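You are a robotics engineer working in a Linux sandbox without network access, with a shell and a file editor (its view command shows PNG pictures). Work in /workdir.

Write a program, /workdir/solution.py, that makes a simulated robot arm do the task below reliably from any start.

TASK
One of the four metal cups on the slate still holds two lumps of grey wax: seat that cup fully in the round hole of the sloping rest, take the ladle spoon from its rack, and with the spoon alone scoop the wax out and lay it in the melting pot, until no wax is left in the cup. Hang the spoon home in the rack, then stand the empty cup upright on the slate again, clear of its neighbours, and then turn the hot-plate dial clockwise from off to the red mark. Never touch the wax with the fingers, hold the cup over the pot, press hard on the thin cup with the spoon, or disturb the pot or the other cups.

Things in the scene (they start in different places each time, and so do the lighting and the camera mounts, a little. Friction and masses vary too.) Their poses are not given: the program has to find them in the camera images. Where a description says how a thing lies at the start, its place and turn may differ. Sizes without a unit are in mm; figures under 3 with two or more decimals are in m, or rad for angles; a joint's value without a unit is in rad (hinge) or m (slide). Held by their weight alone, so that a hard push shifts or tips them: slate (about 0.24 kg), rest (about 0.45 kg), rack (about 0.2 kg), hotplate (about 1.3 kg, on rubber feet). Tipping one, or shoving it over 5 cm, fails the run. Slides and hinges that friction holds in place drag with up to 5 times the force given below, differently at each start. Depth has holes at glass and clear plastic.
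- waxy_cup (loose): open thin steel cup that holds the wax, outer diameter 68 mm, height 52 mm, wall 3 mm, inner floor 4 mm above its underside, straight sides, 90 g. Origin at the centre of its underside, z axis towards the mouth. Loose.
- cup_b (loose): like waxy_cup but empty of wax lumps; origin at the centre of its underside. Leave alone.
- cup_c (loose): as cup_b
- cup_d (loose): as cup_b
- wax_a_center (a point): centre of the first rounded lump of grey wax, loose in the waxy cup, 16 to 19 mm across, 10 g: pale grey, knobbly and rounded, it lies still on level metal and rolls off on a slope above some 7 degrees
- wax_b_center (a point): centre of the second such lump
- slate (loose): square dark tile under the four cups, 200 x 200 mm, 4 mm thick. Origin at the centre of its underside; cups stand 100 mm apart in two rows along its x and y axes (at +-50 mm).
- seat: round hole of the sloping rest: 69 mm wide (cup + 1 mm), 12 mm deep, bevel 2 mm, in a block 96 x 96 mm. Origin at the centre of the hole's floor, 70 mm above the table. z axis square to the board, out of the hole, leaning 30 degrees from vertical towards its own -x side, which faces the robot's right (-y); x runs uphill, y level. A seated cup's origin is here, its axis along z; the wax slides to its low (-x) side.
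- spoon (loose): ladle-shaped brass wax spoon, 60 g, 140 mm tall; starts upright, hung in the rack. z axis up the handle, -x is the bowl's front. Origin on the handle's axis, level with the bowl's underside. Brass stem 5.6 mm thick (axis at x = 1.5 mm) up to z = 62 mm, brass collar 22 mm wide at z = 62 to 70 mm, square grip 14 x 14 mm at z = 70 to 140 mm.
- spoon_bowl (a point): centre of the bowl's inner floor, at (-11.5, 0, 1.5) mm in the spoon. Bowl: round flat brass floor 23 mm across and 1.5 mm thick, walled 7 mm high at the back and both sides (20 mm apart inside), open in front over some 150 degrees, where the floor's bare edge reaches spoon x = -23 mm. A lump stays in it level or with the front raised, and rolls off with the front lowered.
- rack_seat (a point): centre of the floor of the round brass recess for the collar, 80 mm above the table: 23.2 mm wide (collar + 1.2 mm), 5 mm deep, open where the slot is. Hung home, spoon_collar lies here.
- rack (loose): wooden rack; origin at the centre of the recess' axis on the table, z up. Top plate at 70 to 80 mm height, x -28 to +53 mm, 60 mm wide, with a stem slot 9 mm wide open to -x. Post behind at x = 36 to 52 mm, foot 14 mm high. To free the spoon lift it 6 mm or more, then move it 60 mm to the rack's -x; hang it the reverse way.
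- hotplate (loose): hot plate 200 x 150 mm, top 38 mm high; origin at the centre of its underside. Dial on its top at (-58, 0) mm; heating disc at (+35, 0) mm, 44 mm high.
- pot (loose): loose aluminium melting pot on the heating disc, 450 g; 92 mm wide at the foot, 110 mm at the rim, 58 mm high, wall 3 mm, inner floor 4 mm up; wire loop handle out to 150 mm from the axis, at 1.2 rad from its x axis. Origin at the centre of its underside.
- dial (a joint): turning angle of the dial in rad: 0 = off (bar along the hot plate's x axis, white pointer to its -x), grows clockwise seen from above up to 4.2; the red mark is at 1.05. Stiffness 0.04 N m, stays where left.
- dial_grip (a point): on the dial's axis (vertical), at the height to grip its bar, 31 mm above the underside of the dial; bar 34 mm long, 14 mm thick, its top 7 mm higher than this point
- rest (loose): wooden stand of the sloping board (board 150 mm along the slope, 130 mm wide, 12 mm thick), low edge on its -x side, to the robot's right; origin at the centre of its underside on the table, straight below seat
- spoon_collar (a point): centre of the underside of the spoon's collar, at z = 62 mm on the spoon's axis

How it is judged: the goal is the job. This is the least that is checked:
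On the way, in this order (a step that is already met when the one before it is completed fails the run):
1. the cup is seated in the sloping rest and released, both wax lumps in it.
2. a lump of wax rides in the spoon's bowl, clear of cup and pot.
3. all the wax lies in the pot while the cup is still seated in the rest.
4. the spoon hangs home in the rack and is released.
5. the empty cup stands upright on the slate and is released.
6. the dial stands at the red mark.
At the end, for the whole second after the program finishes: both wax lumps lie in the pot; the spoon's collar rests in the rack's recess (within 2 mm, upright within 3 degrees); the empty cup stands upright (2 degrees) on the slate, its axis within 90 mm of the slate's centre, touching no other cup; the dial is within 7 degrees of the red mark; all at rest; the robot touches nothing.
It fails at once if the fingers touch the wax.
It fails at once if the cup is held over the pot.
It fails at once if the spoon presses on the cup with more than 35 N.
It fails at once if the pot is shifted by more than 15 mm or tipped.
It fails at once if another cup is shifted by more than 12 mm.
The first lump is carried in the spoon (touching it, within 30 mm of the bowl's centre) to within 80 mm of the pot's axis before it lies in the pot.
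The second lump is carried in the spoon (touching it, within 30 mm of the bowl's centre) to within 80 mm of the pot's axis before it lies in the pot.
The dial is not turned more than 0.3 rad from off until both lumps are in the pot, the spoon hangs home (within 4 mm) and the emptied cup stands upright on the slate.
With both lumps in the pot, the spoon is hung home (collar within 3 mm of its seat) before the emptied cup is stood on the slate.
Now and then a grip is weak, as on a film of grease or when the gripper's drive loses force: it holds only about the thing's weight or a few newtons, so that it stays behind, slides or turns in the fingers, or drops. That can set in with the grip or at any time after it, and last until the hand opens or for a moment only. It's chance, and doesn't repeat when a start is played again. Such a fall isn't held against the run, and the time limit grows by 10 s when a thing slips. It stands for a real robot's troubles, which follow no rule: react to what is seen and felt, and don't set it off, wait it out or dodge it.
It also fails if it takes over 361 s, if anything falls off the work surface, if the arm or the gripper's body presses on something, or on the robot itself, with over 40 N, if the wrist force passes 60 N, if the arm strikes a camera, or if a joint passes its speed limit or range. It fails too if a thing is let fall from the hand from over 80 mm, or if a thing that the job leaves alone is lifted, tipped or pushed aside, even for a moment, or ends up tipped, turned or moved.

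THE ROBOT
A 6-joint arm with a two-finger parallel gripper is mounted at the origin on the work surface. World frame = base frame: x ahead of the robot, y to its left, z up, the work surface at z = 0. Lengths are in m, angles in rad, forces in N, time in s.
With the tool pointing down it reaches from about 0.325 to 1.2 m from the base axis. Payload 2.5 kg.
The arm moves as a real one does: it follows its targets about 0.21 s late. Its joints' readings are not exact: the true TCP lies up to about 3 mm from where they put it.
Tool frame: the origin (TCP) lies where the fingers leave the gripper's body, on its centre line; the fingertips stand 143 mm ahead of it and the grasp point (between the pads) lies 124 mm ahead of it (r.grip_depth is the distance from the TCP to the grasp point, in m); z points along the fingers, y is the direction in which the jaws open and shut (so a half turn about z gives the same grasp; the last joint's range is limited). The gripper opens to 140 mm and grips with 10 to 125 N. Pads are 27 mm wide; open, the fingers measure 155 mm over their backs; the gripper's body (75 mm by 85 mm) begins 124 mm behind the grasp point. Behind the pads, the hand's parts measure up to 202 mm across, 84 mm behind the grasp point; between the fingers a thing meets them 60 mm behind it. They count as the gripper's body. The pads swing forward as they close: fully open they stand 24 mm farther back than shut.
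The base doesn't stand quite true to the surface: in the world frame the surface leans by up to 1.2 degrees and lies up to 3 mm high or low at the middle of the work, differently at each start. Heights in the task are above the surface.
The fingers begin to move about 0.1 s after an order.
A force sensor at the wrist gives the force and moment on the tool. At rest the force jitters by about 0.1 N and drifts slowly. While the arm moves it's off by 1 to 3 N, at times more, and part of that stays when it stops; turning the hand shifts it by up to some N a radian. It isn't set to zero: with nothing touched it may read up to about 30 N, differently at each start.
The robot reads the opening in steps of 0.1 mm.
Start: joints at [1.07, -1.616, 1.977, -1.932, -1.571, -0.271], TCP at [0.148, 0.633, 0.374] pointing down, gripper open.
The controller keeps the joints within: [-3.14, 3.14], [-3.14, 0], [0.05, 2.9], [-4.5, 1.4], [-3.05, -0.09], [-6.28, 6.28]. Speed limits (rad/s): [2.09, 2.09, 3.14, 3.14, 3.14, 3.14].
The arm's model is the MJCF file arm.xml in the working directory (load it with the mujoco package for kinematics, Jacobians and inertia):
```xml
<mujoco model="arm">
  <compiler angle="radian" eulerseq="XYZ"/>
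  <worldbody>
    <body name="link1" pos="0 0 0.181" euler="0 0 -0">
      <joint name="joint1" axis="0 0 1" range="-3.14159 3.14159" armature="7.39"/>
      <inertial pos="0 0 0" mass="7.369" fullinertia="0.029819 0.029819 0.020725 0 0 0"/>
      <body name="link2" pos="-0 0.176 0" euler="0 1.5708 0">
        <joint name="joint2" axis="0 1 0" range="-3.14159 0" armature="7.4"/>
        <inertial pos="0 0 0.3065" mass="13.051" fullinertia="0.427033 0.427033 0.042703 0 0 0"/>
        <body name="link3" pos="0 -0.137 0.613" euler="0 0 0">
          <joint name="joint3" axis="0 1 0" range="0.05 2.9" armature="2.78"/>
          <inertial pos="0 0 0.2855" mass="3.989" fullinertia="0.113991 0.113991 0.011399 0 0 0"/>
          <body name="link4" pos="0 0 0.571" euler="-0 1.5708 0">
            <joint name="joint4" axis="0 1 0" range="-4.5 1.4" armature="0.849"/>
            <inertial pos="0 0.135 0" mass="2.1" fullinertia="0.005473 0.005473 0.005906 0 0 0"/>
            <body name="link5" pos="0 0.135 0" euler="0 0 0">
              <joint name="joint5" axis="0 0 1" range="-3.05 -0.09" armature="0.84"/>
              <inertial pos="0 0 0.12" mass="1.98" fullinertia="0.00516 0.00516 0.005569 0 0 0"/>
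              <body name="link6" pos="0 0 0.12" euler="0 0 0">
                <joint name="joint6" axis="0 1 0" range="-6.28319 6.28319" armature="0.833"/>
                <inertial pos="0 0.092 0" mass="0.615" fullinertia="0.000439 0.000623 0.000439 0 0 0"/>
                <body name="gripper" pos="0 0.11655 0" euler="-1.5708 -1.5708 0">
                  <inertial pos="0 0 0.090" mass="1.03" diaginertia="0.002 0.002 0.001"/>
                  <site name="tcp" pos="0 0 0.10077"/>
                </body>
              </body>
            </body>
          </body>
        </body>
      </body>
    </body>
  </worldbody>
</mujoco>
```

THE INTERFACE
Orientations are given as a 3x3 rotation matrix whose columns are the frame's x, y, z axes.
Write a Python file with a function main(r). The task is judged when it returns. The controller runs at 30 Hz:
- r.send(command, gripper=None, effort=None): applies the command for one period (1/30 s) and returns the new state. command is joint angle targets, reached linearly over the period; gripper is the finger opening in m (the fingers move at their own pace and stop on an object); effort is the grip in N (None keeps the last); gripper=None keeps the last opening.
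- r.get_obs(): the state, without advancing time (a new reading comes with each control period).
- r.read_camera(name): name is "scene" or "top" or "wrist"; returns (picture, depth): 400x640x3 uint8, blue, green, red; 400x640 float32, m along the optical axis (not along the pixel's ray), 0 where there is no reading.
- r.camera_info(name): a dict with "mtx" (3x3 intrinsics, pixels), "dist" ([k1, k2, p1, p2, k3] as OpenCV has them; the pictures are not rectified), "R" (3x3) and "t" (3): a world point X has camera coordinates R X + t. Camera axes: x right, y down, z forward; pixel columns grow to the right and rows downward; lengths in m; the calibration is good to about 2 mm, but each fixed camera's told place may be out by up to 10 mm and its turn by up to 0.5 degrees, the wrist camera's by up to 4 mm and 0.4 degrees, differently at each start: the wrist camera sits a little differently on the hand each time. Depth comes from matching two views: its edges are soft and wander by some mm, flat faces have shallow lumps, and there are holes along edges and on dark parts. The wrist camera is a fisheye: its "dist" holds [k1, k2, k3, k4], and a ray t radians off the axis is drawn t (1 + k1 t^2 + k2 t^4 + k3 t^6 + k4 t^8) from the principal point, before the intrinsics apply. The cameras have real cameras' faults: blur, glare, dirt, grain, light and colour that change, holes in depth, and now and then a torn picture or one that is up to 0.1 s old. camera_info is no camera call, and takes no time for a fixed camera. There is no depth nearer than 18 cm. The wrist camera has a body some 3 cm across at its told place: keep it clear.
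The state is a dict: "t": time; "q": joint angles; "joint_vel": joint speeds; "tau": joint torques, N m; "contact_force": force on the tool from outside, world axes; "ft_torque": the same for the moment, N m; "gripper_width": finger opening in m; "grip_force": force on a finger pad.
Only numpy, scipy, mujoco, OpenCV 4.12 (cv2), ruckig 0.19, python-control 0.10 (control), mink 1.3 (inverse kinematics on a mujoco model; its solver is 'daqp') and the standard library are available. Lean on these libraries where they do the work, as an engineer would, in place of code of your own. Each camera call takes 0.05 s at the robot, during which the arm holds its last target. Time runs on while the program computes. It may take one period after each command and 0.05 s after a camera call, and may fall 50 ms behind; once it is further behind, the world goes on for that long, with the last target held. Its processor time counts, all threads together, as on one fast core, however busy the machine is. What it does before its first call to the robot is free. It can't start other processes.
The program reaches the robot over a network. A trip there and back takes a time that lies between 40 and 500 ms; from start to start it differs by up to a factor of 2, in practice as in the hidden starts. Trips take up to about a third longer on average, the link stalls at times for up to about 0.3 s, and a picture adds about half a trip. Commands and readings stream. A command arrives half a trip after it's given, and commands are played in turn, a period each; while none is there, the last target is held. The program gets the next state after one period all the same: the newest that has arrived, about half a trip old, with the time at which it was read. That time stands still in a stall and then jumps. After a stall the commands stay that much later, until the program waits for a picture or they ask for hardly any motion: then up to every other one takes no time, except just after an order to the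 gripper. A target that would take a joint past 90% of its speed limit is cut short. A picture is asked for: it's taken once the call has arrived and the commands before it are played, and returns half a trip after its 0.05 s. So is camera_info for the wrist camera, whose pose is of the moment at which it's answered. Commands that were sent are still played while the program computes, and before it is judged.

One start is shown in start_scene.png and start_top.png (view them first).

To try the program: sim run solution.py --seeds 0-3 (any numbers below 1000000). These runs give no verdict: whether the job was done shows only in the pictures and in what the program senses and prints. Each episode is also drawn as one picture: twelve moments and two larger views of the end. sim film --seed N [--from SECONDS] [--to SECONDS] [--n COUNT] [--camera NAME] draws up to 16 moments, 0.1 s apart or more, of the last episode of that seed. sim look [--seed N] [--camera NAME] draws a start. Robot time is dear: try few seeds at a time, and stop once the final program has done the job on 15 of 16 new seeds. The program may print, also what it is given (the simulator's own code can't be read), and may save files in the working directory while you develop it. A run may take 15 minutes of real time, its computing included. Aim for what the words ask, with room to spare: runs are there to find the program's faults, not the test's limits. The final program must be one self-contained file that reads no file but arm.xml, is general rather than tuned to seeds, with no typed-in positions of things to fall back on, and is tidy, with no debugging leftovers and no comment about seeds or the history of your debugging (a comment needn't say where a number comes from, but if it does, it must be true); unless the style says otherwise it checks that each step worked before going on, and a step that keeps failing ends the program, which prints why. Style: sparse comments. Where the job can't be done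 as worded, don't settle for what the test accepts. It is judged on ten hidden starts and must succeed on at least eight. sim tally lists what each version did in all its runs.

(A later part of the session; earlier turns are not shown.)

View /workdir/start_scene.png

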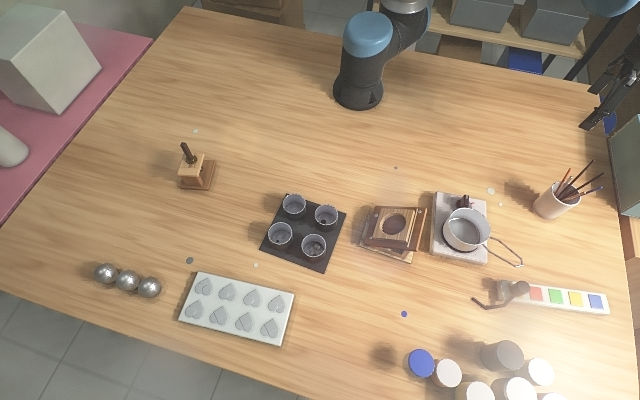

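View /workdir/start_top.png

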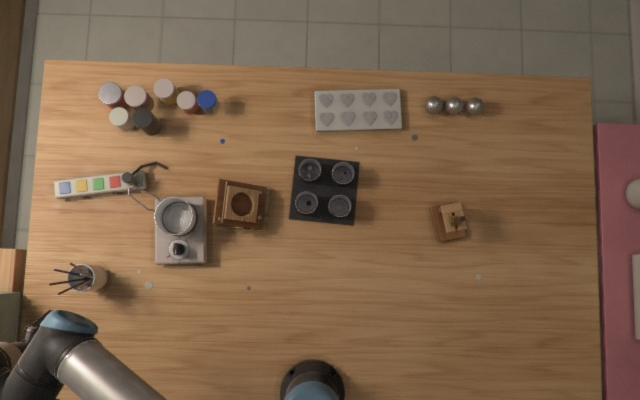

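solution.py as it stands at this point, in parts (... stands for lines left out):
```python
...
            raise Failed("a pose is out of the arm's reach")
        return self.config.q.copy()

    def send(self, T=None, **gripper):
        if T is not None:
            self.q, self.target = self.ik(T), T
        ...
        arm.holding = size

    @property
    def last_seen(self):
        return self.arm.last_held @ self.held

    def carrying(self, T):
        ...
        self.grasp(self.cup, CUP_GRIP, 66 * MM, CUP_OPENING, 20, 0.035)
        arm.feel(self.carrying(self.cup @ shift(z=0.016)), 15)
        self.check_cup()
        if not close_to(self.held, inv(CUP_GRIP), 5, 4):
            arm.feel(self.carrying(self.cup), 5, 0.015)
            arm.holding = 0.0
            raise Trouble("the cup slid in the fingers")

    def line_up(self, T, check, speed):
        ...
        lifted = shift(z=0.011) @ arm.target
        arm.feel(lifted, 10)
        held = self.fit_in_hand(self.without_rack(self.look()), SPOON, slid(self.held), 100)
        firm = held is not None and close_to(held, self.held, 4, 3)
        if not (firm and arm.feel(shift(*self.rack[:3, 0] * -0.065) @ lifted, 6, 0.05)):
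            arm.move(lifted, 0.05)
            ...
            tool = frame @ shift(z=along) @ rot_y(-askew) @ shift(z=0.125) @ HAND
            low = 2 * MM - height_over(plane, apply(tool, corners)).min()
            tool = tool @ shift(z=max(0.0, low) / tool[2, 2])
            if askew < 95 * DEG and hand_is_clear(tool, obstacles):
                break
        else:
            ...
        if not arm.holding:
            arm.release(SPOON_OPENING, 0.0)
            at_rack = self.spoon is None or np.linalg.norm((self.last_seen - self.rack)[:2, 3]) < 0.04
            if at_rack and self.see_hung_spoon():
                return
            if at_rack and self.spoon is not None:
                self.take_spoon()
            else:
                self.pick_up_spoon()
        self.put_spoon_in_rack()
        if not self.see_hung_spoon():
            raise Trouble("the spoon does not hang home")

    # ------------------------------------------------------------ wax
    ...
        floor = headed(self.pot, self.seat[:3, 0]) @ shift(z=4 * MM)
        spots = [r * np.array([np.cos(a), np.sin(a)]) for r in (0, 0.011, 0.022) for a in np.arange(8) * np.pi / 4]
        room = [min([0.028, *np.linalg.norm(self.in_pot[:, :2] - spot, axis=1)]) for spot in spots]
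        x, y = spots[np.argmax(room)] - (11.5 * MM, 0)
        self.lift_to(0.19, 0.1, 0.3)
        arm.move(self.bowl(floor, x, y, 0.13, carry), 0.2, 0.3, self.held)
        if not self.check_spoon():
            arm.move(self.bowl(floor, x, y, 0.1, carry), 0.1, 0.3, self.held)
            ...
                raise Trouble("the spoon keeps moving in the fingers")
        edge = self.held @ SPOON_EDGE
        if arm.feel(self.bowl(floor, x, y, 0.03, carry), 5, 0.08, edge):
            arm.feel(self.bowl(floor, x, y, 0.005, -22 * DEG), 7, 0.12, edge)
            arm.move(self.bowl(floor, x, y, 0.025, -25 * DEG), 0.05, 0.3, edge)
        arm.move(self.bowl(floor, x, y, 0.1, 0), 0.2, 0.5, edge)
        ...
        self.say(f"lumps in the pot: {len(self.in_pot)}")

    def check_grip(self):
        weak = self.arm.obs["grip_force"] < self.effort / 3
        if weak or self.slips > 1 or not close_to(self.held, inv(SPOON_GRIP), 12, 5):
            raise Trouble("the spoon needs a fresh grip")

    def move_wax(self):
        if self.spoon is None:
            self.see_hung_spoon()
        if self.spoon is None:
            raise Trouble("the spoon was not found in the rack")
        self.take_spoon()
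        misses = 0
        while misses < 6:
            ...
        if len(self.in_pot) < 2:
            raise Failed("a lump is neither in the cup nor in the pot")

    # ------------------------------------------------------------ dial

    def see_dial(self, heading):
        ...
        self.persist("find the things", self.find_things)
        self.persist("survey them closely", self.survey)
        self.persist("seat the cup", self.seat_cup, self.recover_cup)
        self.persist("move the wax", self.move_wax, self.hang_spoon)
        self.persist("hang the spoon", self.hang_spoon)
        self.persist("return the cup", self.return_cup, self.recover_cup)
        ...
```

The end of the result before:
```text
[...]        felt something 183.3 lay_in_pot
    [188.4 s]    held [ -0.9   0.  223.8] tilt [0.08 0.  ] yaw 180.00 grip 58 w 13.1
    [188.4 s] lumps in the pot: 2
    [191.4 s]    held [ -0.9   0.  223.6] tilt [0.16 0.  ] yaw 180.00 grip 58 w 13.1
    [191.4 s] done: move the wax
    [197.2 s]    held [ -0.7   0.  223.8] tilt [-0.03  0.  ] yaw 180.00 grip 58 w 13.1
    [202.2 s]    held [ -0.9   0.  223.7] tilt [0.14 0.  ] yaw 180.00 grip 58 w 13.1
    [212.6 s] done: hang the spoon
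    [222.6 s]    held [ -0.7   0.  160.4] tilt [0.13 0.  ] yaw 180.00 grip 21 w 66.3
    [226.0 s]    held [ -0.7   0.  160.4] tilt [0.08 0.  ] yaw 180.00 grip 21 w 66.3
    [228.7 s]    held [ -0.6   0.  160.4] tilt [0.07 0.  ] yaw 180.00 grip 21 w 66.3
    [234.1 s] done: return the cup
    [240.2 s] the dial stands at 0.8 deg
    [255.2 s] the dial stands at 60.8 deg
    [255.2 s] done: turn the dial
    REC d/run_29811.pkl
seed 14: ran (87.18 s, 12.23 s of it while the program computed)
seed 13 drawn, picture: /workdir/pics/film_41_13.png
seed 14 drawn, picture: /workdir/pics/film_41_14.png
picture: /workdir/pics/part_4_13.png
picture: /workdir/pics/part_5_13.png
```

View /workdir/pics/part_5_13.png

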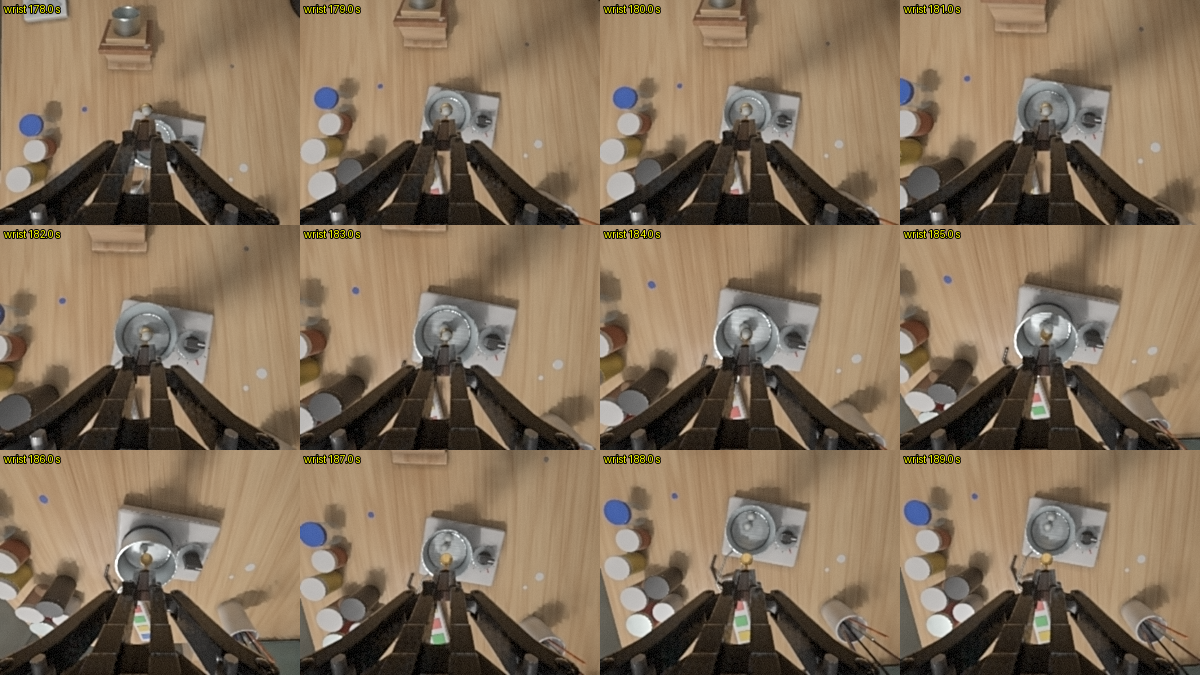

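```bash
cd /workdir; python - <<'E'
s=open('solution.py').read()
def rep(a,b):
    global s
    assert s.count(a)==1,a; s=s.replace(a,b)
rep('''    def send(self, T=None, **gripper):''','''    def reaches(self, goal):
        """Whether the arm can get to the goal without folding up tightly."""
        q = self.q
        try:
            for s in np.linspace(0, 1, 30):
                self.q = self.ik(blend(self.target, goal, s))
            return self.q[2] < 2.7
        except Failed:
            return False
        finally:
            self.q = q

    def send(self, T=None, **gripper):''')
rep("and hand_is_clear(tool, obstacles):","and hand_is_clear(tool, obstacles) and arm.reaches(tool):")
rep('''    @property
    def last_seen''','''    @property
    def weak(self):
        return self.arm.obs["grip_force"] < self.effort / 3

    @property
    def last_seen''')
rep('''        if not close_to(self.held, inv(CUP_GRIP), 5, 4):
            arm.feel(self.carrying(self.cup), 5, 0.015)
            arm.holding = 0.0
            raise Trouble("the cup slid in the fingers")''','''        if self.weak or not close_to(self.held, inv(CUP_GRIP), 5, 4):
            arm.feel(self.carrying(self.cup @ shift(z=0.5 * MM)), 5, 0.009)
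            arm.holding = 0.0
            raise Trouble("the cup is not held firmly")''')
rep("firm = held is not None and close_to(held, self.held, 4, 3)","firm = held is not None and close_to(held, self.held, 4, 3) and not self.weak")
rep('''        weak = self.arm.obs["grip_force"] < self.effort / 3
        if weak or''','''        if self.weak or''')
rep('''(11.5 * MM, 0)
        self.lift_to''','''(11.5 * MM, 0)
        low = 0.005 + 2 * (0.028 - max(room))
        self.lift_to''')
rep("self.bowl(floor, x, y, 0.005, -22 * DEG)","self.bowl(floor, x, y, low, -22 * DEG)")
rep('''    # ------------------------------------------------------------ dial''','''    def recover_spoon(self):
        """Hangs the spoon for a fresh grip, and sees what has got into the pot meanwhile."""
        self.hang_spoon()
        self.see_pot(0)

    # ------------------------------------------------------------ dial''')
rep('self.move_wax, self.hang_spoon)','self.move_wax, self.recover_spoon)')
rep('''        if self.spoon is None:
            self.see_hung_spoon()
        if self.spoon is None:
            raise Trouble("the spoon was not found in the rack")''','''        self.see_hung_spoon()
        if self.spoon is None:
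            raise Trouble("the spoon was not found in the rack")''')
open('solution.py','w').write(s)
E
sed -n '/^class Job/,$p' solution.py; awk 'length>120' solution.py; python -m pyflakes solution.py
```

```text
class Job:
    def __init__(self, r):
        self.r = r
        self.arm = Arm(r)
        info = r.camera_info("wrist")
        self.rays = pixel_rays(info)
        self.mount = inv(self.arm.target) @ inv(np.vstack([np.c_[info["R"], info["t"]], [0, 0, 0, 1]]))
        self.slate = self.seat = self.rack = self.hotplate = self.pot = None
        self.cup = self.place = self.spoon = None
        self.other_cups = []
        self.held = np.eye(4)  # the held thing in the tool's frame
        self.effort = self.slips = 0
        self.loaded = False
        self.in_pot = np.zeros((0, 3))

    def say(self, text):
        print(f"[{self.arm.obs['t']:5.1f} s] {text}")

    # ------------------------------------------------------------ seeing

    def look(self, tool=None):
        if tool is not None:
            self.arm.move(tool)
        self.arm.settle()
        depth = self.r.read_camera("wrist")[1]
        tool = self.arm.fk(self.arm.send()["q"])
        return View(surface_cloud(depth, self.rays), tool)

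    def clouds(self, views):
        cameras = [view.tool @ self.mount for view in views]
        return [(placed(C, view.cloud), C[:3, 3]) for C, view in zip(cameras, views)]

    def cloud_in(self, frame, view):
        return placed(inv(frame) @ view.tool @ self.mount, view.cloud)

    def overhead(self, T, height):
        """The tool pose that puts the camera about on the z axis of T."""
        return T @ shift(z=height) @ HAND @ shift(*-self.mount[:3, 3] + (12 * MM, 0, 0))

    def from_both_sides(self, T, height, aside):
        """Two views of T that show its walls."""
        tools = [self.overhead(T @ shift(-0.015, y), height) for y in (aside, -aside)]
        tools.sort(key=lambda tool: distance(tool, self.arm.target))
        self.arm.travel(tools[0], 0.37 if self.arm.holding else 0.33)
        return [self.look(tool) for tool in tools]

    def fit(self, name, shape, T, views, slack, give=FREE, least=50):
        clouds = self.clouds(views)
        if slack > 10 * MM:
            T = register(shape, T, clouds, slack, give, 4000)[0]
        T, normals = register(shape, T, clouds, min(slack, 6 * MM), give)
        if support(normals) < least:
            raise Trouble(f"the {name} cannot be made out")
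        return T

    def fit_in_hand(self, view, shape, guesses, least):
        """The pose in the tool's frame, from the best of the guesses, of the thing between the pads."""
        cloud = self.cloud_in(view.tool, view)
        half = self.arm.obs["gripper_width"] / 2
        fingers = (abs(cloud[:, 1]) > half - 0.5 * MM) & (cloud[:, 2] < 146 * MM) & (abs(cloud[:, 0]) < 18 * MM)
        near = np.linalg.norm(cloud[:, :3] - (0, 0, 0.17), axis=1) < 0.14
        clouds = [(cloud[near & ~fingers], self.mount[:3, 3])]

        def fit(T, S, slack, samples):
            # The pads leave two shifts and the turn about the line between them.
            jaws = abs(T[1, :3]) > 0.7
            T, normals = register(S, T, clouds, slack, np.r_[~jaws, jaws], samples)
            walls = (normals[:, :2] ** 2).sum()
            return T, walls, min(len(normals), 4 * walls)

        best = max((fit(T, shape[::2], 7 * MM, 8000) for T in guesses), key=lambda f: f[2])
        held, walls, _ = fit(best[0], shape, 4 * MM, 8000)
        return held if walls > least else None

    def steady(self, view, shape, least):
        """Measures anew how the thing lies in the hand; False if it has moved there."""
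        before, pads = self.held, shift(z=0.12)
        held = self.fit_in_hand(view, shape, slid(before), least)
        if held is None or not close_to(held, before, 2.5, 1.5):
            turned = [pads @ rot_y(a * DEG) @ inv(pads) @ T for a in (0, -10, 10, -20, 20, -32, 32, -45, 45)
                      for T in slid(before)[:4]]
            held = self.fit_in_hand(view, shape, turned, least)
        if held is None:
            raise Trouble("the thing in the hand cannot be made out")
        self.held = held
        if close_to(held, before, 2.5, 1.5):
            return True
        self.say(f"it moved in the fingers by {distance(held, before) / MM:.0f} mm, {lean(held, before) / DEG:.0f} deg")
        self.slips += 1
        self.arm.send(effort=1.5 * self.effort)
        return False

    def loose_points(self, views, spot, known):
        """The table's plane, what stands on it around the spot, and the clouds that no known thing explains."""
        clouds = self.clouds(views)
        low = np.vstack([cloud[abs(cloud[:, 2] - self.slate[2, 3]) < 0.025, :3][::20] for cloud, _ in clouds])
        plane = fit_table(low, (0.015, 0.006, 0.002, 0.002))
        known = [*known, (SEAT, self.seat), (REST_FOOT, self.seat @ inv(SEAT_IN_REST)), (RACK, self.rack),
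                 (HOTPLATE, self.hotplate), (POT, self.pot), *((CUP, T) for T in self.other_cups)]
        tree = cKDTree(np.vstack([apply(T, S[:, :3]) for S, T in known]))
        standing, loose = [], []
        for cloud, eye in clouds:
            height, away = height_over(plane, cloud), np.linalg.norm(cloud[:, :2] - spot, axis=1)
            cloud = cloud[(height > 6.5 * MM) & (height < 0.21) & (away < 0.3)]
            standing.append(cloud[:, :3])
            loose.append((cloud[np.isinf(tree.query(cloud[:, :3], distance_upper_bound=4 * MM)[0])], eye))
        return plane, np.vstack(standing), loose

    def search(self, name, shape, find, known):
        """Finds a dropped thing; returns its pose, the obstacles around it and the table's plane."""
        spot = self.last_seen[:2, 3]
        for spread in (0.15, -0.07):
            above = shift(*spot, self.slate[2, 3]) @ rot_z(yaw(self.seat))
            tools = [self.overhead(above @ shift(x, y), 0.46) for x, y in ((spread, 0), (0, 0.08), (-spread, 0))]
            self.arm.travel(tools[0])
            plane, standing, loose = self.loose_points([self.look(tool) for tool in tools], spot, known)
            fits = [register(shape, T, loose, 4 * MM)[0] for T in find(loose)]
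            merits = [merit(shape, T, loose) for T in fits]
            if max(merits, default=0) < 400:
                raise Trouble(f"the {name} was not found")
            T = fits[np.argmax(merits)]
            surface = apply(T, shape[:, :3])
            spot = surface[:, :2].mean(0)
        return T, standing[cKDTree(surface).query(standing)[0] > 6 * MM], plane

    # ------------------------------------------------------------ survey

    def find_things(self):
        self.slate, rest, self.rack, self.hotplate = coarse_search(self.r)
        self.seat, self.pot = rest @ SEAT_IN_REST, self.hotplate @ POT_IN_HOTPLATE

    def fit_cups(self, view):
        spots = [shift(x * MM, y * MM, 4 * MM) for x in (-50, 50) for y in (-50, 50)]
        group = np.vstack([placed(spot, CUP[::3]) for spot in spots])
        self.slate = self.fit("group of cups", group, self.slate, [view], 22 * MM, UPRIGHT)
        return [self.fit("cup", STANDING_CUP, self.slate @ spot, [view], 12 * MM, ROUND) for spot in spots]

    def see_seat(self):
        return self.from_both_sides(self.seat, 0.34, 0.085)

    def fit_seat(self, views, slack):
        self.seat = headed(self.fit("rest", SEAT, self.seat, views, slack, least=30), UP)

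    def calibrate(self, sightings):
        """Corrects the camera's mount so that landmarks seen from several tool poses coincide."""
        groups = [[(view.tool, apply(inv(view.tool @ self.mount), marks)) for view, marks in group]
                  for group in sightings]

        def residuals(x):
            mount, rows = self.mount @ pose(x[:3] * MM, x[3:] * DEG), [x[:3] / 15, x[3:] / 1.5]
            for group in groups:
                P = np.array([apply(tool @ mount, marks) for tool, marks in group]) / MM
                rows.append((P - P.mean(0)).ravel())
            return np.concatenate(rows)

        fit = least_squares(residuals, np.zeros(6), loss="soft_l1", f_scale=0.5)
        if fit.fun.std() > 1.5:
            raise Trouble("the wrist camera's views do not agree")
        self.mount = self.mount @ pose(fit.x[:3] * MM, fit.x[3:] * DEG)

    def survey(self):
        uphill = yaw(self.seat)
        self.arm.travel(self.overhead(shift(*self.pot[:3, 3]) @ rot_z(uphill + 135 * DEG), 0.39))
        pot_view = self.look()
        cup_marks, seat_marks = [], []
        for turn in (170, 85, 0):
            above = shift(*self.slate[:3, 3]) @ rot_z(uphill + turn * DEG) @ shift(-0.035)
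            view = self.look(self.overhead(above, 0.35))
            cups = self.fit_cups(view)
            cup_marks.append((view, [apply(T, (0, 0, 30 * MM)) for T in cups]))
        self.arm.travel(self.overhead(self.seat @ rot_y(45 * DEG), 0.34))
        for view in [self.look(), *self.see_seat()]:
            self.fit_seat([view], 20 * MM)
            seat_marks.append((view, apply(self.seat, [(0, 0, z * MM) for z in (-30, 10, 50)])))
        self.calibrate([cup_marks, seat_marks])

        self.fit_seat([view for view, _ in seat_marks[1:]], 8 * MM)
        self.pot = self.fit("pot", POT, self.pot, [pot_view], 20 * MM, ROUND)
        views = [view for view, _ in cup_marks]
        cups = [self.fit("cup", STANDING_CUP, T, views, 8 * MM, ROUND) for T in cups]
        counts = [sum(len(find_lumps(self.cloud_in(T, view), 29 * MM)) for view in views) for T in cups]
        if max(counts) < 2:
            raise Trouble("no cup shows any wax")
        self.cup = self.place = headed(cups.pop(np.argmax(counts)), self.seat[:3, 0])
        self.other_cups = cups

    # ------------------------------------------------------------ holding

    def grasp(self, T, grip, size, opening, effort, above):
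        arm = self.arm
        self.held, self.effort, self.slips = inv(grip), effort, 0
        arm.last_held = T @ grip
        arm.send(gripper=opening, effort=effort)
        arm.move(T @ grip @ shift(z=-above))
        if not arm.feel(T @ grip, 8, 0.06):
            raise Trouble("the fingers met something on the way")
        for width in np.arange(opening, size - 3 * MM, -1.2 * MM):
            arm.send(gripper=width)
        if abs(arm.grip(0.0) - size) > 5 * MM:
            raise Trouble("the fingers did not close on it")
        arm.holding = size

    @property
    def weak(self):
        return self.arm.obs["grip_force"] < self.effort / 3

    @property
    def last_seen(self):
        return self.arm.last_held @ self.held

    def carrying(self, T):
        """The tool pose that brings the held thing to T."""
        return T @ inv(self.held)

    def lift_to(self, height, speed=0.35, accel=0.8):
        arm = self.arm
        arm.move(shift(z=max(0.0, height - (arm.target @ self.held)[2, 3])) @ arm.target, speed, accel)

    # ------------------------------------------------------------ cup

    def check_cup(self):
        return self.steady(self.look(), CUP, 400)

    def take_cup(self):
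        arm = self.arm
        arm.send(gripper=CUP_OPENING)
        arm.travel(self.cup @ shift(z=0.06) @ CUP_GRIP, 0.28)
        self.grasp(self.cup, CUP_GRIP, 66 * MM, CUP_OPENING, 20, 0.035)
        arm.feel(self.carrying(self.cup @ shift(z=0.016)), 15)
        self.check_cup()
        if self.weak or not close_to(self.held, inv(CUP_GRIP), 5, 4):
            arm.feel(self.carrying(self.cup @ shift(z=0.5 * MM)), 5, 0.009)
            arm.holding = 0.0
            raise Trouble("the cup is not held firmly")

    def line_up(self, T, check, speed):
        """Brings the held thing to T; False if it keeps moving in the fingers."""
        for _ in range(3):
            arrived = self.arm.feel(self.carrying(T), 8, speed, self.held)
            if check() and arrived:
                return True
        return False

    def stand_cup(self):
        arm = self.arm
        self.lift_to(self.place[2, 3] + 0.085)
        arm.move(self.carrying(self.place @ shift(z=0.09)), 0.25, 0.6, self.held)
        self.check_cup()
        self.line_up(self.place @ shift(z=0.014), self.check_cup, 0.08)
        arm.feel(self.carrying(self.place @ shift(z=0.5 * MM)), 5, 0.009)
        self.cup = self.place
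        arm.release(CUP_OPENING, 0.06)

    def see_seated_cup(self):
        """Returns a view of the cup in the rest, whether it is fully seated, and the lumps in it."""
        for aside in (0, 0.03, -0.03):
            self.arm.travel(self.overhead(self.seat @ shift(y=aside), 0.39), 0.35)
            view = self.look()
            self.cup = self.fit("cup", CUP, self.seat, [view], 14 * MM, ROUND)
            lumps = find_lumps(self.cloud_in(self.cup, view), 29 * MM)
            if len(lumps) + len(self.in_pot) >= 2:
                break
        board = self.fit("rest", BOARD, self.seat, [view], 8 * MM, PLANE, 0)
        x, y, z = (inv(board) @ self.cup)[:3, 3]
        seated = abs(z) < 1.5 * MM and lean(board, self.cup) < 2 * DEG
        if seated:
            self.seat = board @ shift(x, y)
        return view, seated, lumps

    def seat_cup(self):
        arm = self.arm
        if not close_to(self.cup, self.seat, 1.5, 1.5):
            self.take_cup()
            self.lift_to(self.place[2, 3] + 0.09)
            arm.move(self.carrying(self.seat @ shift(-0.04, 0, 0.06)), 0.25, 0.6, self.held)
            self.check_cup()
            if lean(self.held, inv(CUP_GRIP)) > 10 * DEG:
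                raise Trouble("the cup turned in the fingers")
            if self.line_up(self.seat @ shift(z=0.018), self.check_cup, 0.08):
                arm.feel(self.carrying(self.seat @ shift(z=0.3 * MM)), 7, 0.009)
            if distance(arm.target @ self.held, self.seat) > 4 * MM:
                arm.move(shift(*self.seat[:3, 2] * 0.04) @ arm.target, 0.1)
                raise Trouble("the cup would not go into the hole")
            arm.release(CUP_OPENING, 0.05)
        _, seated, lumps = self.see_seated_cup()
        if not seated:
            raise Trouble("the cup is not fully seated")
        if len(lumps) < 2:
            raise Failed("the seated cup does not show both lumps")

    def return_cup(self):
        arm = self.arm
        if close_to(self.cup, self.seat, 10, 10):
            arm.send(gripper=CUP_OPENING)
            self.see_seated_cup()
        if not close_to(self.cup, self.place, 8, 2):
            self.take_cup()
            arm.move(self.carrying(self.cup @ shift(z=0.055)))
            self.stand_cup()
        self.cup = self.fit("cup", STANDING_CUP, self.place, [self.look(self.overhead(self.place, 0.34))], 12 * MM, ROUND)
        if not close_to(self.cup, self.place, 8, 2):
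            raise Trouble("the cup does not stand in its place")

    def recover_cup(self):
        """Frees the hand and finds the cup again."""
        if self.arm.holding:
            self.stand_cup()
            self.fit_seat(self.see_seat(), 20 * MM)
            self.arm.travel(self.overhead(self.place, 0.34))
            self.cup = self.fit("cup", CUP, self.place, [self.look()], 14 * MM, ROUND)
            return
        self.arm.release(CUP_OPENING, 0.0)
        cup = self.search("cup", CUP, lambda clouds: [self.cup, self.seat, *find_cup(clouds)], [])[0]
        if lean(cup) > 5 * DEG and not close_to(cup, self.seat, 25, 25):
            raise Failed("the cup has fallen over")
        self.cup = headed(cup, self.seat[:3, 0])

    # ------------------------------------------------------------ spoon

    def check_spoon(self, view=None):
        view = view or self.look()
        steady = self.steady(view, SPOON, 100)
        P = self.cloud_in(view.tool @ self.held, view)
        z = P[radius(P, -12.5 * MM) < 8 * MM, 2]
        if ((z > 9 * MM) & (z < 25 * MM)).sum() > 60:
            self.loaded = True
        elif (abs(z - 1.5 * MM) < 2.5 * MM).sum() > 150:
            self.loaded = False
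        return steady

    def without_rack(self, view):
        """Leaves out the table and the rack's level faces, which could pass for the bowl or the collar."""
        P = self.cloud_in(self.rack, view)
        x, z = P[:, 0] / MM, P[:, 2] / MM
        return View(view.cloud[(z > 17) & ~((z > 68) & (z < 86.5) & (x > -31))], view.tool)

    def see_rack(self):
        views = self.from_both_sides(self.rack @ shift(z=0.08) @ rot_z(45 * DEG), 0.38, 0.14)
        self.rack = self.fit("rack", RACK, self.rack, views, 20 * MM)
        return views

    def see_hung_spoon(self):
        """Finds the spoon on the rack, if it is there; True if it hangs home."""
        self.arm.send(gripper=SPOON_OPENING)
        views = self.see_rack()
        home = self.rack @ SPOON_IN_RACK
        try:
            self.spoon = self.fit("spoon", HANDLE, home, views, 14 * MM)
        except Trouble:
            self.spoon = None
            return False
        return close_to(self.spoon @ SPOON_COLLAR, home @ SPOON_COLLAR, 1.6, 2.2)

    def take_spoon(self):
        arm = self.arm
        self.grasp(self.spoon, SPOON_GRIP, 13 * MM, SPOON_OPENING, 60, 0.07)
        lifted = shift(z=0.011) @ arm.target
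        arm.feel(lifted, 10)
        held = self.fit_in_hand(self.without_rack(self.look()), SPOON, slid(self.held), 100)
        firm = held is not None and close_to(held, self.held, 4, 3) and not self.weak
        if not (firm and arm.feel(shift(*self.rack[:3, 0] * -0.065) @ lifted, 6, 0.05)):
            arm.move(lifted, 0.05)
            if held is not None:
                arm.feel(shift(z=1 * MM) @ self.spoon @ inv(held), 5, 0.008)
            arm.release(SPOON_OPENING, 0.08)
            raise Trouble("the spoon did not come out of the rack with the hand")
        self.check_spoon(self.without_rack(self.look()))
        self.lift_to(0.15)

    def pick_up_spoon(self):
        """Takes a dropped spoon by its grip, as nearly along the handle as there is room for."""
        arm = self.arm
        spoon, obstacles, plane = self.search("spoon", SPOON, find_spoon, [(CUP, self.cup)])
        frame = headed(spoon, -UP) if lean(spoon) > 15 * DEG else spoon
        corners = np.array([(x, 0, 0.143) for x in (-0.0135, 0.0135)])
        for tilt, along in product((45, 30, 15, 0), (0.112, 0.095, 0.128)):
            askew = max(0.0, lean(spoon) - tilt * DEG)
            tool = frame @ shift(z=along) @ rot_y(-askew) @ shift(z=0.125) @ HAND
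            low = 2 * MM - height_over(plane, apply(tool, corners)).min()
            tool = tool @ shift(z=max(0.0, low) / tool[2, 2])
            if askew < 95 * DEG and hand_is_clear(tool, obstacles) and arm.reaches(tool):
                break
        else:
            raise Failed("there is no room to pick up the dropped spoon")
        arm.grip(32 * MM)
        arm.travel(tool @ shift(z=-0.06), 0.33)
        self.grasp(frame, inv(frame) @ tool, 13 * MM, 32 * MM, 50, 0.06)
        arm.feel(shift(z=0.02) @ arm.target, 15)
        arm.move(shift(z=0.15) @ arm.target, 0.15)
        # The pads roll the square grip onto one of its faces.
        held = self.fit_in_hand(self.look(), SPOON, [self.held @ rot_z(k * np.pi / 2) for k in range(4)], 100)
        if held is None:
            raise Failed("the spoon that was picked up cannot be made out")
        self.held, self.loaded = held, False

    def put_spoon_in_rack(self):
        arm = self.arm
        self.lift_to(0.15, 0.1, 0.3)
        self.check_spoon(self.see_rack()[-1])
        home = self.rack @ SPOON_IN_RACK
        above = self.carrying(home @ shift(-0.065, 0, 0.12))
        arm.travel(above)
        arm.move(above)
        self.line_up(home @ shift(-0.065, 0, 0.011), lambda: self.check_spoon(self.without_rack(self.look())), 0.15)
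        if not arm.feel(self.carrying(home @ shift(z=0.011)), 5, 0.05):
            arm.move(self.carrying(home @ shift(-0.065, 0, 0.011)), 0.05)
            raise Trouble("the spoon would not go into the slot")
        arm.feel(self.carrying(home @ shift(z=0.7 * MM)), 4, 0.008)
        arm.release(SPOON_OPENING, 0.08)

    def hang_spoon(self):
        """Gets the spoon home from wherever it is."""
        arm = self.arm
        if not arm.holding:
            arm.release(SPOON_OPENING, 0.0)
            at_rack = self.spoon is None or np.linalg.norm((self.last_seen - self.rack)[:2, 3]) < 0.04
            if at_rack and self.see_hung_spoon():
                return
            if at_rack and self.spoon is not None:
                self.take_spoon()
            else:
                self.pick_up_spoon()
        self.put_spoon_in_rack()
        if not self.see_hung_spoon():
            raise Trouble("the spoon does not hang home")

    # ------------------------------------------------------------ wax

    def bowl(self, frame, x, y, z, pitch):
        """The tool pose that puts the bowl's front edge at a place, with the front raised by the pitch."""
        return frame @ shift(x, y, z) @ rot_y(pitch) @ inv(self.held @ SPOON_EDGE)

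    def scoop(self, lumps, misses):
        """Slides the bowl downhill under a lump, then up the cup's wall while raising its front."""
        arm, floor = self.arm, self.cup @ shift(z=4 * MM)
        dip, raised, skim = -3 * DEG, 47 * DEG, 0.4 * MM
        # Of two lumps take the outer one, with the bowl's side wall passing between them.
        bearings = np.arctan2(lumps[:, 1], -lumps[:, 0])
        outer = abs(bearings).argmax()
        swing = np.clip(np.clip(bearings[outer], -0.5, 0.5) - bearings[outer], -0.35, 0.35)
        lane, lumps = floor @ rot_z(swing), apply(rot_z(-swing), lumps)
        side = np.sign(lumps[outer, 1] - lumps[:, 1].mean())
        y = np.clip(lumps[outer, 1] + (1.3 * side + (0, 1.5, -1.5)[misses % 3]) * MM, -14 * MM, 14 * MM)
        start = min(lumps[:, 0].max() + 12.5 * MM, np.sqrt((27 * MM) ** 2 - y ** 2) - 24.5 * MM)

        def rise(s, gap):
            pitch, keep = dip + s * (raised - dip), np.clip(2 - 2 * s, 0, 1)
            keep = keep ** 2 * (3 - 2 * keep)
            height = skim + 0.04 * (1 - (1 - min(s, 1)) ** 1.4)
            return self.bowl(floor @ rot_z(swing * keep), edge_at_wall(y * keep, pitch) + gap, y * keep, height, pitch)

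        arm.move(self.bowl(lane, start, y, 0.06, dip))
        if not self.check_spoon():
            return
        pressed, gap = arm.guard(3.5 + min(misses, 3)), 0.8 * MM
        blocked = (arm.move(self.bowl(lane, start, y, 0.005, dip), 0.05, 0.2, stop=pressed)
                   or arm.move(self.bowl(lane, start, y, skim, dip), 0.008, 0.2, stop=pressed))
        if not blocked and arm.move(rise(0, gap), 0.008, 0.2, stop=pressed):
            gap = (inv(lane) @ arm.target @ self.held @ SPOON_EDGE)[0, 3] - edge_at_wall(y, dip) + 0.5 * MM
            blocked = gap > 4 * MM
            arm.move(rise(0, gap + blocked * 5 * MM), 0.02)
        if blocked or arm.follow(lambda s: rise(s, gap), 0.35, 0.8, arm.guard(9)):
            self.say("the spoon was blocked in the cup")
            arm.move(shift(*lane[:3, 0] * 2 * MM) @ arm.target, 0.02)
            arm.move(shift(*lane[:3, 2] * 0.07) @ arm.target, 0.06, 0.2)
        else:
            arm.move(self.bowl(floor, -0.027, 0, 0.085, raised), 0.07, 0.2)
            self.loaded = True
        self.check_spoon()

    def see_pot(self, expected):
        for aside in (0, 0.03, -0.03):
            self.pot = headed(self.pot, self.seat[:3, 0])
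            self.arm.travel(self.overhead(self.pot @ shift(y=aside), 0.42), 0.35)
            view = self.look()
            self.pot = self.fit("pot", POT, self.pot, [view], 8 * MM, ROUND)
            self.in_pot = max(find_lumps(self.cloud_in(self.pot, view), 43 * MM), self.in_pot, key=len)
            if len(self.in_pot) >= expected:
                break
        return view

    def lay_in_pot(self):
        arm, carry, before = self.arm, 17 * DEG, len(self.in_pot)
        floor = headed(self.pot, self.seat[:3, 0]) @ shift(z=4 * MM)
        spots = [r * np.array([np.cos(a), np.sin(a)]) for r in (0, 0.011, 0.022) for a in np.arange(8) * np.pi / 4]
        room = [min([0.028, *np.linalg.norm(self.in_pot[:, :2] - spot, axis=1)]) for spot in spots]
        x, y = spots[np.argmax(room)] - (11.5 * MM, 0)
        low = 0.005 + 2 * (0.028 - max(room))
        self.lift_to(0.19, 0.1, 0.3)
        arm.move(self.bowl(floor, x, y, 0.13, carry), 0.2, 0.3, self.held)
        if not self.check_spoon():
            arm.move(self.bowl(floor, x, y, 0.1, carry), 0.1, 0.3, self.held)
            if not self.check_spoon():
                raise Trouble("the spoon keeps moving in the fingers")
        edge = self.held @ SPOON_EDGE
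        if arm.feel(self.bowl(floor, x, y, 0.03, carry), 5, 0.08, edge):
            arm.feel(self.bowl(floor, x, y, low, -22 * DEG), 7, 0.12, edge)
            arm.move(self.bowl(floor, x, y, 0.025, -25 * DEG), 0.05, 0.3, edge)
        arm.move(self.bowl(floor, x, y, 0.1, 0), 0.2, 0.5, edge)
        self.check_spoon(self.see_pot(before + 1))
        if len(self.in_pot) > before:
            self.loaded = False
        self.say(f"lumps in the pot: {len(self.in_pot)}")

    def check_grip(self):
        if self.weak or self.slips > 1 or not close_to(self.held, inv(SPOON_GRIP), 12, 5):
            raise Trouble("the spoon needs a fresh grip")

    def move_wax(self):
        self.see_hung_spoon()
        if self.spoon is None:
            raise Trouble("the spoon was not found in the rack")
        self.take_spoon()
        misses = 0
        while misses < 6:
            if not self.loaded:
                self.check_grip()
                view, seated, lumps = self.see_seated_cup()
                self.check_spoon(view)
                if not seated:
                    raise Failed("the cup has come out of its seat")
                if not len(lumps):
                    break
                self.check_grip()
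                self.scoop(lumps, misses)
            before = len(self.in_pot)
            if self.loaded:
                self.lay_in_pot()
                if self.loaded:
                    raise Trouble("the lump did not leave the spoon")
            misses = 0 if len(self.in_pot) > before else misses + 1
        else:
            raise Failed("the wax will not come out of the cup")
        if len(self.in_pot) < 2:
            self.see_pot(2)
        if len(self.in_pot) < 2:
            raise Failed("a lump is neither in the cup nor in the pot")

    def recover_spoon(self):
        """Hangs the spoon for a fresh grip, and sees what has got into the pot meanwhile."""
        self.hang_spoon()
        self.see_pot(0)

    # ------------------------------------------------------------ dial

    def see_dial(self, heading):
        views = self.from_both_sides(self.hotplate @ DIAL_IN_HOTPLATE @ rot_z(heading), 0.37, 0.14)
        self.hotplate = self.fit("hot plate", HOTPLATE, self.hotplate, views, 20 * MM)
        axis, clouds = self.hotplate @ DIAL_IN_HOTPLATE, self.clouds(views)
        fits = [register(BAR, axis @ rot_z(-a), clouds, 4 * MM, UPRIGHT) for a in np.arange(-0.35, 1.8, 0.35)]
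        bar = max(fits, key=lambda f: (f[1][:, :2] ** 2).sum())[0]
        bar = self.fit("dial", BAR, bar, views, 2 * MM, UPRIGHT, 10)
        return bar, -yaw(inv(axis) @ bar)

    def turn_dial(self):
        arm = self.arm
        arm.send(gripper=DIAL_OPENING)
        for heading in (40, -30, -30, -30):
            bar, angle = self.see_dial(heading * DEG)
            self.say(f"the dial stands at {angle / DEG:.1f} deg")
            if abs(angle - RED_MARK) < 3 * DEG:
                return
            self.grasp(bar, DIAL_GRIP, 13 * MM, DIAL_OPENING, 30, 0.05)
            arm.feel(bar @ rot_z(angle - RED_MARK) @ DIAL_GRIP, 25, 0.15)
            arm.release(DIAL_OPENING, 0.07)
        raise Failed("the dial will not come to the red mark")

    # ------------------------------------------------------------ sequence

    def persist(self, name, step, recover=None):
        for attempt in range(5):
            try:
                if attempt and recover:
                    recover()
                step()
                return self.say(f"done: {name}")
            except Trouble as why:
                self.say(f"trouble: {why}")
                reason = why
        raise Failed(f"could not {name}: {reason}")

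    def run(self):
        self.persist("find the things", self.find_things)
        self.persist("survey them closely", self.survey)
        self.persist("seat the cup", self.seat_cup, self.recover_cup)
        self.persist("move the wax", self.move_wax, self.recover_spoon)
        self.persist("hang the spoon", self.hang_spoon)
        self.persist("return the cup", self.return_cup, self.recover_cup)
        self.persist("turn the dial", self.turn_dial, lambda: self.arm.release(DIAL_OPENING, 0.07))


def main(r):
    cv2.setNumThreads(1)
    try:
        Job(r).run()
    except Failed as why:
        print("Stopped:", why)
        self.cup = self.fit("cup", STANDING_CUP, self.place, [self.look(self.overhead(self.place, 0.34))], 12 * MM, ROUND)
```

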